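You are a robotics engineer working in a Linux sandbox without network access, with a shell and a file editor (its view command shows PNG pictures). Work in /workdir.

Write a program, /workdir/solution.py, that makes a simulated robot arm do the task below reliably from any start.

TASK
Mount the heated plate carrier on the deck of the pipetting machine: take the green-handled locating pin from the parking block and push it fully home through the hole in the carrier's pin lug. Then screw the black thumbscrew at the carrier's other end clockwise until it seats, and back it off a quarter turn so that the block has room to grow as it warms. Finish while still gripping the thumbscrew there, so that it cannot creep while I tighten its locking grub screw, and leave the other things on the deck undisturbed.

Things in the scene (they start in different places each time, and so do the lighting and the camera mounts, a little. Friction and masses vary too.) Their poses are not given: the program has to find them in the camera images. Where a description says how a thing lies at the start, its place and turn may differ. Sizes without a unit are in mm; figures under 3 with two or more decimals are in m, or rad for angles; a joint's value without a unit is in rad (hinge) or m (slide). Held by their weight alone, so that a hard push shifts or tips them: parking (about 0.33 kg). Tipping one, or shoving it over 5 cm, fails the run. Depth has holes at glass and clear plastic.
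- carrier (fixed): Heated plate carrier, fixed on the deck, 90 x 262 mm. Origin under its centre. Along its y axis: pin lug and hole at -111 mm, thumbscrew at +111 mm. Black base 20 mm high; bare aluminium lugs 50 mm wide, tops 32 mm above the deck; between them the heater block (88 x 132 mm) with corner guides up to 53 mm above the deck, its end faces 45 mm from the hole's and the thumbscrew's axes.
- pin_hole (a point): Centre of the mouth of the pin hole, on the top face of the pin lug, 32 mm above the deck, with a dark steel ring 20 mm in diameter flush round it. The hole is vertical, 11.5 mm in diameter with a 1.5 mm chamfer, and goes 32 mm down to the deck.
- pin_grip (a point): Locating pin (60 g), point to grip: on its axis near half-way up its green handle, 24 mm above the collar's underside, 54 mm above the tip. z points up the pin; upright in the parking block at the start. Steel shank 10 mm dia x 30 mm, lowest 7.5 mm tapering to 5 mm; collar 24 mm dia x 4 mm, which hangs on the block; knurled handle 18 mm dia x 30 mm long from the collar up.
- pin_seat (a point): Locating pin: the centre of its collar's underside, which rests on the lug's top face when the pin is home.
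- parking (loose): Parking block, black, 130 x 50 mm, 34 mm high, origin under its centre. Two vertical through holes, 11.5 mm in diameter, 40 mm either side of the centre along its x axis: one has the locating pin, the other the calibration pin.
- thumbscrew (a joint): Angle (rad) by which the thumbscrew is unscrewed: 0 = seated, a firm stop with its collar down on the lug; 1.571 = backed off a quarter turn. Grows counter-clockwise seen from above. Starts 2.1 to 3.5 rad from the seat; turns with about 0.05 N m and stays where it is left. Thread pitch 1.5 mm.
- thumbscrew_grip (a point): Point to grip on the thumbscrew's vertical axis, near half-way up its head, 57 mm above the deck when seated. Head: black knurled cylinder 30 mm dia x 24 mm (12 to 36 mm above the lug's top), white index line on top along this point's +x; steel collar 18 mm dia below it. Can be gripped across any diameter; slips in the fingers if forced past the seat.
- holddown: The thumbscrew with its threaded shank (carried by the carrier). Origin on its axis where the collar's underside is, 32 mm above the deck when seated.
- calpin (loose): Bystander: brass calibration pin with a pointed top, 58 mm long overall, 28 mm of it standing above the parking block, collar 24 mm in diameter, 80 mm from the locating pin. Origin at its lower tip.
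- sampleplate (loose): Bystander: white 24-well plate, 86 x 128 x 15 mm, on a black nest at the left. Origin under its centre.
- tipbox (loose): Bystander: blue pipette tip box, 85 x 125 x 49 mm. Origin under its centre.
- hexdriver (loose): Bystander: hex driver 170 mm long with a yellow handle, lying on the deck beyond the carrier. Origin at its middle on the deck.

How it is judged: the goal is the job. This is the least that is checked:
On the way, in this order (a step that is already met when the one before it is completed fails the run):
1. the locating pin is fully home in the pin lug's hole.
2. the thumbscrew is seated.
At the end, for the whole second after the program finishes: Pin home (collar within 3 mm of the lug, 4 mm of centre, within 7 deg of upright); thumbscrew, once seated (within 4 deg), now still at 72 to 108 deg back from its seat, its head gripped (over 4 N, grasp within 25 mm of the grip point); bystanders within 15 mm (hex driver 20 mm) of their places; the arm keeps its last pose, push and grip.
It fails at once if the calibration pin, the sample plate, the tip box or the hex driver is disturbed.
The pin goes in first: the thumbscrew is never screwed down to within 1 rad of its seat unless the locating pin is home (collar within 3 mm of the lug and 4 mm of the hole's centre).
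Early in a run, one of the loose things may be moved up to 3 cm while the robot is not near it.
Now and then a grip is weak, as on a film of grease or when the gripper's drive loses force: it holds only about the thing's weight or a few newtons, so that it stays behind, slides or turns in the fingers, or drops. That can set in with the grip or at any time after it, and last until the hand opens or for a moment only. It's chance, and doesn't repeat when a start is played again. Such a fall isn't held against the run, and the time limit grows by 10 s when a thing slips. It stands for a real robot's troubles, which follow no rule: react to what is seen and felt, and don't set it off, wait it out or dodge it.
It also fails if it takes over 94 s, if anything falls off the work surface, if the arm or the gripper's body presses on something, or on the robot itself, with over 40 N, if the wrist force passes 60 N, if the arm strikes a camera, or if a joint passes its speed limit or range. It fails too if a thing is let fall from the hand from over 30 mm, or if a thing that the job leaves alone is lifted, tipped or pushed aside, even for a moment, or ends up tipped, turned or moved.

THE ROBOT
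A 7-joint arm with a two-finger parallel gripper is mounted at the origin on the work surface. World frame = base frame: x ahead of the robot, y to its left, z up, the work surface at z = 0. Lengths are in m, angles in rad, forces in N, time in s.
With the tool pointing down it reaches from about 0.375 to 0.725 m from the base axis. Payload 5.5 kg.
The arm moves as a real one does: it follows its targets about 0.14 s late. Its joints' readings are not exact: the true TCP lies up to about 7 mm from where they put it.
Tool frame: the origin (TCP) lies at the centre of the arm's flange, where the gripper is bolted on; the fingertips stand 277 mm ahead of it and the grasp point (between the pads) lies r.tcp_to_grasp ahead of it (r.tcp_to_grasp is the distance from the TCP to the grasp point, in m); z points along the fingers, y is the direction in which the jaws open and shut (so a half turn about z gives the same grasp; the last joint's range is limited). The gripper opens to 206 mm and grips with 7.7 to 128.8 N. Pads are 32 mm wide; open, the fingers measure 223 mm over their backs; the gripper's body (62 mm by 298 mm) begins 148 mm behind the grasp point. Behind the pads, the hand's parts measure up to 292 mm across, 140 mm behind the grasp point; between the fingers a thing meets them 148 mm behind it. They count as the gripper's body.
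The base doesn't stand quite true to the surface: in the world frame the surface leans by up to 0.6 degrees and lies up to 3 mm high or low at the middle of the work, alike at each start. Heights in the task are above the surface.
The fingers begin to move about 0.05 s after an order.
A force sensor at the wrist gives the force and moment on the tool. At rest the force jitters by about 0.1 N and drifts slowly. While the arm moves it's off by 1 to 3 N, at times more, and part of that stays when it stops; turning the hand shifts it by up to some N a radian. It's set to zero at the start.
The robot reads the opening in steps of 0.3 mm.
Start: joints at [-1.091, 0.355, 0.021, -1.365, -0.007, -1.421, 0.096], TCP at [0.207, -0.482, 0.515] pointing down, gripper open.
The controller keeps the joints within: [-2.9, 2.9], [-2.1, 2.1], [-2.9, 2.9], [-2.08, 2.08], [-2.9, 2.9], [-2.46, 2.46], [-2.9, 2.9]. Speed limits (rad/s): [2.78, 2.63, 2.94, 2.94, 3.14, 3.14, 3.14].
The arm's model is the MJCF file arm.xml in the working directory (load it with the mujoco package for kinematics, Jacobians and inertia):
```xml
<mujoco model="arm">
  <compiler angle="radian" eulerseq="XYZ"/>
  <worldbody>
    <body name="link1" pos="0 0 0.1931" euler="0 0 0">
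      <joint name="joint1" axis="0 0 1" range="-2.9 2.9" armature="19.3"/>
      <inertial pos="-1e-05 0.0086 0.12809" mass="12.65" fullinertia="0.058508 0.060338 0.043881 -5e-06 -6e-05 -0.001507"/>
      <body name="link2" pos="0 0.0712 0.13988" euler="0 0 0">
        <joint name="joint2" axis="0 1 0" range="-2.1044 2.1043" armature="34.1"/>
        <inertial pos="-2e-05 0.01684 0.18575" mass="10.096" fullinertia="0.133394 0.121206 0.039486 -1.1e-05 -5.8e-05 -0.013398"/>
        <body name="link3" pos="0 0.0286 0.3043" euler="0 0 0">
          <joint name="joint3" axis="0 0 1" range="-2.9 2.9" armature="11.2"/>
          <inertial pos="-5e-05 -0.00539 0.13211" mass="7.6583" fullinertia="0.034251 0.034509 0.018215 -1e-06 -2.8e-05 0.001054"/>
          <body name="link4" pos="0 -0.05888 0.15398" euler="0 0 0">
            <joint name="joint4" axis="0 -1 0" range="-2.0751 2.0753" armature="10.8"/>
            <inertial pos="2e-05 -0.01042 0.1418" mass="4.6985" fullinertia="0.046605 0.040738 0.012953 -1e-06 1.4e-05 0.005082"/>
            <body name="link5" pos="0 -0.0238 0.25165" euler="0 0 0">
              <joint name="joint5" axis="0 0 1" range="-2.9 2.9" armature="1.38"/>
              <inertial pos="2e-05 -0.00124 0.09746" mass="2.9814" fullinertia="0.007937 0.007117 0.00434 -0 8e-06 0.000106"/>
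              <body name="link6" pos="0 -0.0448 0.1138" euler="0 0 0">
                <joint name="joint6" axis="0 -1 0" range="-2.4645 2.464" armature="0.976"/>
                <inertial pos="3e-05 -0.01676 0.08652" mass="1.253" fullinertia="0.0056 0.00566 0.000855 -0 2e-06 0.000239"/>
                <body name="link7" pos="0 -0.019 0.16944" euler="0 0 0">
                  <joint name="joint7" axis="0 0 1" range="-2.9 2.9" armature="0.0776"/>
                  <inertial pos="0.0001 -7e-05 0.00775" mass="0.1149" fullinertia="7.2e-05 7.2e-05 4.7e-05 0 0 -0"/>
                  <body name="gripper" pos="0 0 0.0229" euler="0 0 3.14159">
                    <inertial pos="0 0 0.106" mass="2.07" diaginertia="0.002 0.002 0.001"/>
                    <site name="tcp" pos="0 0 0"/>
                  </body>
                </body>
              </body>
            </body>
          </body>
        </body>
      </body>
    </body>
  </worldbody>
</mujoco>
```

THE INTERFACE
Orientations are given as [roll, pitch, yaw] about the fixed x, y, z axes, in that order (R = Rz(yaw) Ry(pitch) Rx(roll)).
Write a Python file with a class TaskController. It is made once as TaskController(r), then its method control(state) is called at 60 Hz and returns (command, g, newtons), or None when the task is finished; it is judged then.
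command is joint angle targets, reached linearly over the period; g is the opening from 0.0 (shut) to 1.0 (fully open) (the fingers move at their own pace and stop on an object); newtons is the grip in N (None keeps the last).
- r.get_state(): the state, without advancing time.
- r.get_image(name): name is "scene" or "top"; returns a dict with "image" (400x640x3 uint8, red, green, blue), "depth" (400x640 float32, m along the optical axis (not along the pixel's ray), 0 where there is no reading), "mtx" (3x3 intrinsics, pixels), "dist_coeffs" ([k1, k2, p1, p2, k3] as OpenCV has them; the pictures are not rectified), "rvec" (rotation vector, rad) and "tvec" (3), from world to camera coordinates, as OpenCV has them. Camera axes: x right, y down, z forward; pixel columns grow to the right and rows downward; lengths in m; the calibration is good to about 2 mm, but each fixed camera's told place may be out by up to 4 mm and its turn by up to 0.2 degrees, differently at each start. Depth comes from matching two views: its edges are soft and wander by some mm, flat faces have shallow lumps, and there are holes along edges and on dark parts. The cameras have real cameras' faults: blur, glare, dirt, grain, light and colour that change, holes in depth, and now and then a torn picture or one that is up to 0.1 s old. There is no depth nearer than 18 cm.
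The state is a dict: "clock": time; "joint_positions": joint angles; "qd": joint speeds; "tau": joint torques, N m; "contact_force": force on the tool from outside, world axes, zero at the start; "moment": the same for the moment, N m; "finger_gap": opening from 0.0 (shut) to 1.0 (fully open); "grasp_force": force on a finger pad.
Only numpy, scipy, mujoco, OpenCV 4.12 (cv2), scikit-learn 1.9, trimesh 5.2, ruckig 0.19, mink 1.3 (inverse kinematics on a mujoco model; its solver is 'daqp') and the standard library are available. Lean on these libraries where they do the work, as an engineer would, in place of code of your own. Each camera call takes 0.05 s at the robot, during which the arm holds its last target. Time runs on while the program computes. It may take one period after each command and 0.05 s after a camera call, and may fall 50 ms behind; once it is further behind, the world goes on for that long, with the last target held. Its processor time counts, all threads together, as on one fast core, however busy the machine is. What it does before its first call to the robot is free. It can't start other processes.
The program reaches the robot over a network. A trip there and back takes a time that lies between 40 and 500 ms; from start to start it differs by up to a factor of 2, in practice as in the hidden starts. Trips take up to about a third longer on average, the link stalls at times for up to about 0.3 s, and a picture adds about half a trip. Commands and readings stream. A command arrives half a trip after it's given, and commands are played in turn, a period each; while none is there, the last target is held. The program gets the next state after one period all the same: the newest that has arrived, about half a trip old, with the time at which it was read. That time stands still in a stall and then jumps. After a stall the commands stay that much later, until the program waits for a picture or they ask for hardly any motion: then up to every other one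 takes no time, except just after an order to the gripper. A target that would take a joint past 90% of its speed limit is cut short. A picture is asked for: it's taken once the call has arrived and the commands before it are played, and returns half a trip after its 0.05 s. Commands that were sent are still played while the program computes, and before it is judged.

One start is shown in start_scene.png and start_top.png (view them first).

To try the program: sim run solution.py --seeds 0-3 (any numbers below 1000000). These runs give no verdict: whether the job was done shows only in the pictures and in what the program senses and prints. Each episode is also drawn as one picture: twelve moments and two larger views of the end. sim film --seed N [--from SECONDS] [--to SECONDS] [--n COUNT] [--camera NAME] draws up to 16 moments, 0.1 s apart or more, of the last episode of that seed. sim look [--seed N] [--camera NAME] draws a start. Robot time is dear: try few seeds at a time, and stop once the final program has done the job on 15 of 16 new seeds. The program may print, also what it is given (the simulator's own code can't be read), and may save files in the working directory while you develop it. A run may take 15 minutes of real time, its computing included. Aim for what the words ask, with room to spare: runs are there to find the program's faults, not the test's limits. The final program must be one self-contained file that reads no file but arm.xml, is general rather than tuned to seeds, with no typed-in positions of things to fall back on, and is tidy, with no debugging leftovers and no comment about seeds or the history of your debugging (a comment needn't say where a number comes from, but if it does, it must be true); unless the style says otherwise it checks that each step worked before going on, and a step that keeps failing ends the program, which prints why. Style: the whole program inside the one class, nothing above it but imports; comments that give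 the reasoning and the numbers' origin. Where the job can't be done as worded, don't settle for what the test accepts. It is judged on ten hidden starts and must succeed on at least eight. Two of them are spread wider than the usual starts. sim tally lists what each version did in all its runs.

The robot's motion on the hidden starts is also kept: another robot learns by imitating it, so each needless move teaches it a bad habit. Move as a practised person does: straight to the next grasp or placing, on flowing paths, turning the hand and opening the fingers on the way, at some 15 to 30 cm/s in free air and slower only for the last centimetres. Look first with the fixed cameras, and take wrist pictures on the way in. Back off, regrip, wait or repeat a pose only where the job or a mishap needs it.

View /workdir/start_scene.png

View /workdir/start_top.png

```bash
cd /workdir; ls -la; sim --help; sim run --help; sim look --help; sim film --help; nproc; cat arm.xml | head -5
```

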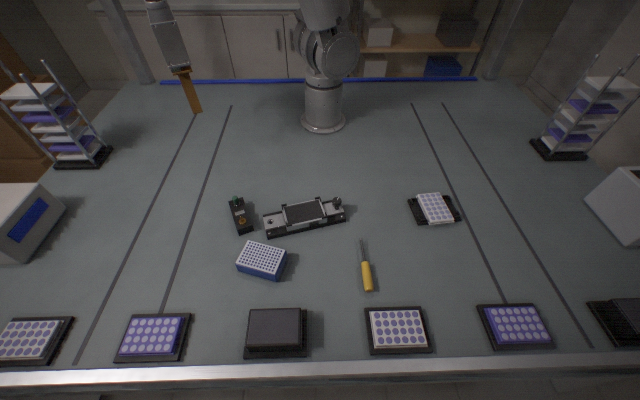

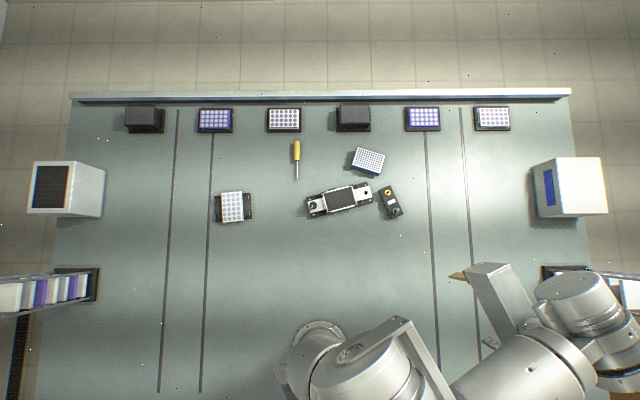

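```text
total 756
drwxr-xr-x  3 agent agent   4096 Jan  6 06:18 .
drwxr-xr-x 23 root  root    4096 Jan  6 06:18 ..
-rw-r--r--  1 agent agent   2418 Jan  1  1970 arm.xml
drwxr-xr-x  2 agent agent   4096 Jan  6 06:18 pics
-rw-r--r--  1 agent agent 382350 Jan  1  1970 start_scene.png
-rw-r--r--  1 agent agent 370079 Jan  1  1970 start_top.png
usage: sim [-h] {run,look,film,tally} ...

positional arguments:
  {run,look,film,tally}

options:
  -h, --help            show this help message and exit
usage: sim run [-h] [--seeds SEEDS] [--film] program

positional arguments:
  program

options:
  -h, --help     show this help message and exit
  --seeds SEEDS
  --film
usage: sim look [-h] [--seed SEED] [--camera CAMERA]

options:
  -h, --help       show this help message and exit
  --seed SEED
  --camera CAMERA
usage: sim film [-h] [--seed SEED] [--from START] [--to STOP] [--n N]
                [--camera CAMERA]

options:
  -h, --help       show this help message and exit
  --seed SEED
  --from START
  --to STOP
  --n N
  --camera CAMERA
4
<mujoco model="arm">
  <compiler angle="radian" eulerseq="XYZ"/>
  <worldbody>
    <body name="link1" pos="0 0 0.1931" euler="0 0 0">
      <joint name="joint1" axis="0 0 1" range="-2.9 2.9" armature="19.3"/>
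```

```bash
cd /workdir; mkdir -p data; cat > grab.py <<'E'
import numpy as np, pickle, time, os
class TaskController:
    def __init__(s,r):
        s.r=r; s.n=0
        print([a for a in dir(r) if not a.startswith('_')], r.tcp_to_grasp)
        st=r.get_state(); print(st)
        d=[]
        for k in range(3):
            for c in ('scene','top'):
                im=r.get_image(c); d.append((c,im)); print(c,r.get_state()['clock'])
        i=len(os.listdir('data'))
        pickle.dump(d,open('data/g%d.pkl'%i,'wb'))
        for c,im in d[:2]: print({k:v for k,v in im.items() if k not in('image','depth')})
    def control(s,st):
        s.n+=1
        if s.n>5: return None
        print(st['clock'])
        return st['joint_positions'],1.0,None
E
sim run grab.py --seeds 0-3; ls data pics
```

```text
seed 0: ran (2.68 s)
  peaks (forces smoothed over 0.04 s; joint_speed as a share of its limit): {'wrist_N': 0.06, 'joint_speed': 0.0}
  printed:
    ['MotionError', 'get_image', 'get_state', 'tcp_to_grasp'] 0.2654
    {'clock': 0.0, 'joint_positions': array([-1.09050361,  0.35517113,  0.0212783 , -1.36592507, -0.00733079,
           -1.42151997,  0.09551629]), 'qd': array([-0.00383785, -0.00162146, -0.0031203 , -0.00054582,  0.00178943,
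            0.00618081,  0.00052057]), 'tau': array([-4.83887971e-01, -6.41753340e+01, -3.84411219e+00,  2.87310731e+01,
           -2.20142293e+00, -7.04161502e-02,  1.42055861e-02]), 'contact_force': array([0., 0., 0.]), 'moment': array([-0.00429144, -0.00277586, -0.006455  ]), 'grasp_force': 0.0, 'finger_gap': 1.0004377431906615}
    scene 0.1583
    top 0.3583
    scene 0.5667
    top 0.775
    scene 0.975
    top 1.1833
    {'mtx': array([[275.22222222,   0.        , 319.5       ],
           [  0.        , 275.22222222, 199.5       ],
           [  0.        ,   0.        ,   1.        ]]), 'dist_coeffs': array([-0.0033,  0.0014,  0.    ,  0.    ,  0.    ]), 'rvec': array([ 1.86731712,  1.74168556, -0.62395636]), 'tvec': array([-0.02638974, -0.38863261,  1.30523251])}
    {'mtx': array([[291.72777778,   0.        , 318.5       ],
           [  0.        , 291.72777778, 200.09444444],
           [  0.        ,   0.        ,   1.        ]]), 'dist_coeffs': array([0., 0., 0., 0., 0.]), 'rvec': array([ 2.1422388 , -2.15534369,  0.14592807]), 'tvec': array([-0.02632216,  0.57283016,  1.1288744 ])}
    1.1833
    1.2
    1.2167
    1.2333
    1.25
seed 1: ran (3.23 s)
  peaks (forces smoothed over 0.04 s; joint_speed as a share of its limit): {'wrist_N': 0.06, 'joint_speed': 0.0}
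  printed:
    ['MotionError', 'get_image', 'get_state', 'tcp_to_grasp'] 0.2654
    {'clock': 0.0, 'joint_positions': array([-1.09049313,  0.35518074,  0.02126368, -1.36593551, -0.00732783,
           -1.42149224,  0.09549557]), 'qd': array([-0.00328182, -0.00020933,  0.00413428,  0.00274367,  0.00226674,
            0.00329455,  0.00160995]), 'tau': array([-4.81821728e-01, -6.41599592e+01, -3.83672096e+00,  2.87493750e+01,
           -2.18772725e+00, -6.45111479e-02,  1.39648580e-02]), 'contact_force': array([0., 0., 0.]), 'moment': array([ 0.00636986, -0.01457394,  0.00431185]), 'grasp_force': 0.0, 'finger_gap': 1.0004377431906615}
    scene 0.2167
    top 0.5083
    scene 0.8083
    top 1.0917
    scene 1.3833
    top 1.6833
    {'mtx': array([[275.22222222,   0.        , 319.5       ],
           [  0.        , 275.22222222, 199.5       ],
           [  0.        ,   0.        ,   1.        ]]), 'dist_coeffs': array([-0.0033,  0.0014,  0.    ,  0.    ,  0.    ]), 'rvec': array([ 1.88388797,  1.67038535, -0.62312113]), 'tvec': array([-0.06477558, -0.37659107,  1.28992905])}
    {'mtx': array([[291.72777778,   0.        , 318.5       ],
           [  0.        , 291.72777778, 200.09444444],
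           [  0.        ,   0.        ,   1.        ]]), 'dist_coeffs': array([0., 0., 0., 0., 0.]), 'rvec': array([ 2.12036367, -2.16444797,  0.15143197]), 'tvec': array([-0.00564444,  0.57122832,  1.14835811])}
    1.6833
    1.7
    1.7167
    1.7417
    1.7583
seed 2: ran (2.73 s)
  peaks (forces smoothed over 0.04 s; joint_speed as a share of its limit): {'wrist_N': 0.05, 'joint_speed': 0.0}
  printed:
    ['MotionError', 'get_image', 'get_state', 'tcp_to_grasp'] 0.2654
    {'clock': 0.0, 'joint_positions': array([-1.09047902,  0.3551811 ,  0.02127043, -1.36592605, -0.00733923,
           -1.42148383,  0.09550256]), 'qd': array([ 0.00233491,  0.0013078 ,  0.00230754, -0.00331792,  0.00179734,
            0.00135437,  0.00043456]), 'tau': array([-4.84165338e-01, -6.41740716e+01, -3.85969982e+00,  2.87309054e+01,
           -2.19721084e+00, -6.93726841e-02, -2.42469637e-03]), 'contact_force': array([0., 0., 0.]), 'moment': array([ 0.00160423,  0.00836936, -0.00455826]), 'grasp_force': 0.0, 'finger_gap': 1.0004377431906615}
    scene 0.1667
    top 0.375
    scene 0.5833
    top 0.8083
    scene 1.025
    top 1.2333
    {'mtx': array([[275.22222222,   0.        , 319.5       ],
           [  0.        , 275.22222222, 199.5       ],
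           [  0.        ,   0.        ,   1.        ]]), 'dist_coeffs': array([-0.0033,  0.0014,  0.    ,  0.    ,  0.    ]), 'rvec': array([ 1.86503434,  1.74606712, -0.6560165 ]), 'tvec': array([-0.00493364, -0.39892141,  1.31279373])}
    {'mtx': array([[291.72777778,   0.        , 318.5       ],
           [  0.        , 291.72777778, 200.09444444],
           [  0.        ,   0.        ,   1.        ]]), 'dist_coeffs': array([0., 0., 0., 0., 0.]), 'rvec': array([ 2.1754818 , -2.14031639,  0.17600817]), 'tvec': array([-0.03807851,  0.57426236,  1.15280104])}
    1.2333
    1.2583
    1.275
    1.2917
    1.3083
seed 3: ran (2.63 s)
  peaks (forces smoothed over 0.04 s; joint_speed as a share of its limit): {'wrist_N': 0.05, 'joint_speed': 0.0}
  printed:
    ['MotionError', 'get_image', 'get_state', 'tcp_to_grasp'] 0.2654
    {'clock': 0.0, 'joint_positions': array([-1.09048919,  0.35517921,  0.02125996, -1.36592724, -0.00731372,
           -1.42149776,  0.09550586]), 'qd': array([ 3.50094134e-04,  2.05825316e-03, -7.21572893e-04, -2.43258886e-03,
           -4.48655279e-05, -1.90532394e-03, -6.13098940e-05]), 'tau': array([-4.68555903e-01, -6.41675060e+01, -3.85167281e+00,  2.87168643e+01,
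           -2.19761055e+00, -6.04487614e-02,  1.71736456e-02]), 'contact_force': array([0., 0., 0.]), 'moment': array([-0.00423942, -0.00589356, -0.00901227]), 'grasp_force': 0.0, 'finger_gap': 1.0004377431906615}
    scene 0.15
    top 0.35
    scene 0.55
    top 0.75
    scene 0.95
    top 1.15
    {'mtx': array([[275.22222222,   0.        , 319.5       ],
           [  0.        , 275.22222222, 199.5       ],
           [  0.        ,   0.        ,   1.        ]]), 'dist_coeffs': array([-0.0033,  0.0014,  0.    ,  0.    ,  0.    ]), 'rvec': array([ 1.8725126 ,  1.72807064, -0.63771869]), 'tvec': array([-0.01780126, -0.39855322,  1.31293735])}
    {'mtx': array([[291.72777778,   0.        , 318.5       ],
           [  0.        , 291.72777778, 200.09444444],
           [  0.        ,   0.        ,   1.        ]]), 'dist_coeffs': array([0., 0., 0., 0., 0.]), 'rvec': array([ 2.18086897, -2.13227455,  0.10507177]), 'tvec': array([-0.01466397,  0.55364404,  1.16963845])}
    1.15
    1.1667
    1.1833
    1.2
    1.2167
seed 0 drawn, picture: /workdir/pics/film_4_0.png
seed 1 drawn, picture: /workdir/pics/film_4_1.png
seed 2 drawn, picture: /workdir/pics/film_4_2.png
seed 3 drawn, picture: /workdir/pics/film_4_3.png
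4 run
data:
g0.pkl
g1.pkl
g2.pkl
g3.pkl

pics:
film_4_0.png
film_4_1.png
film_4_2.png
film_4_3.png
```

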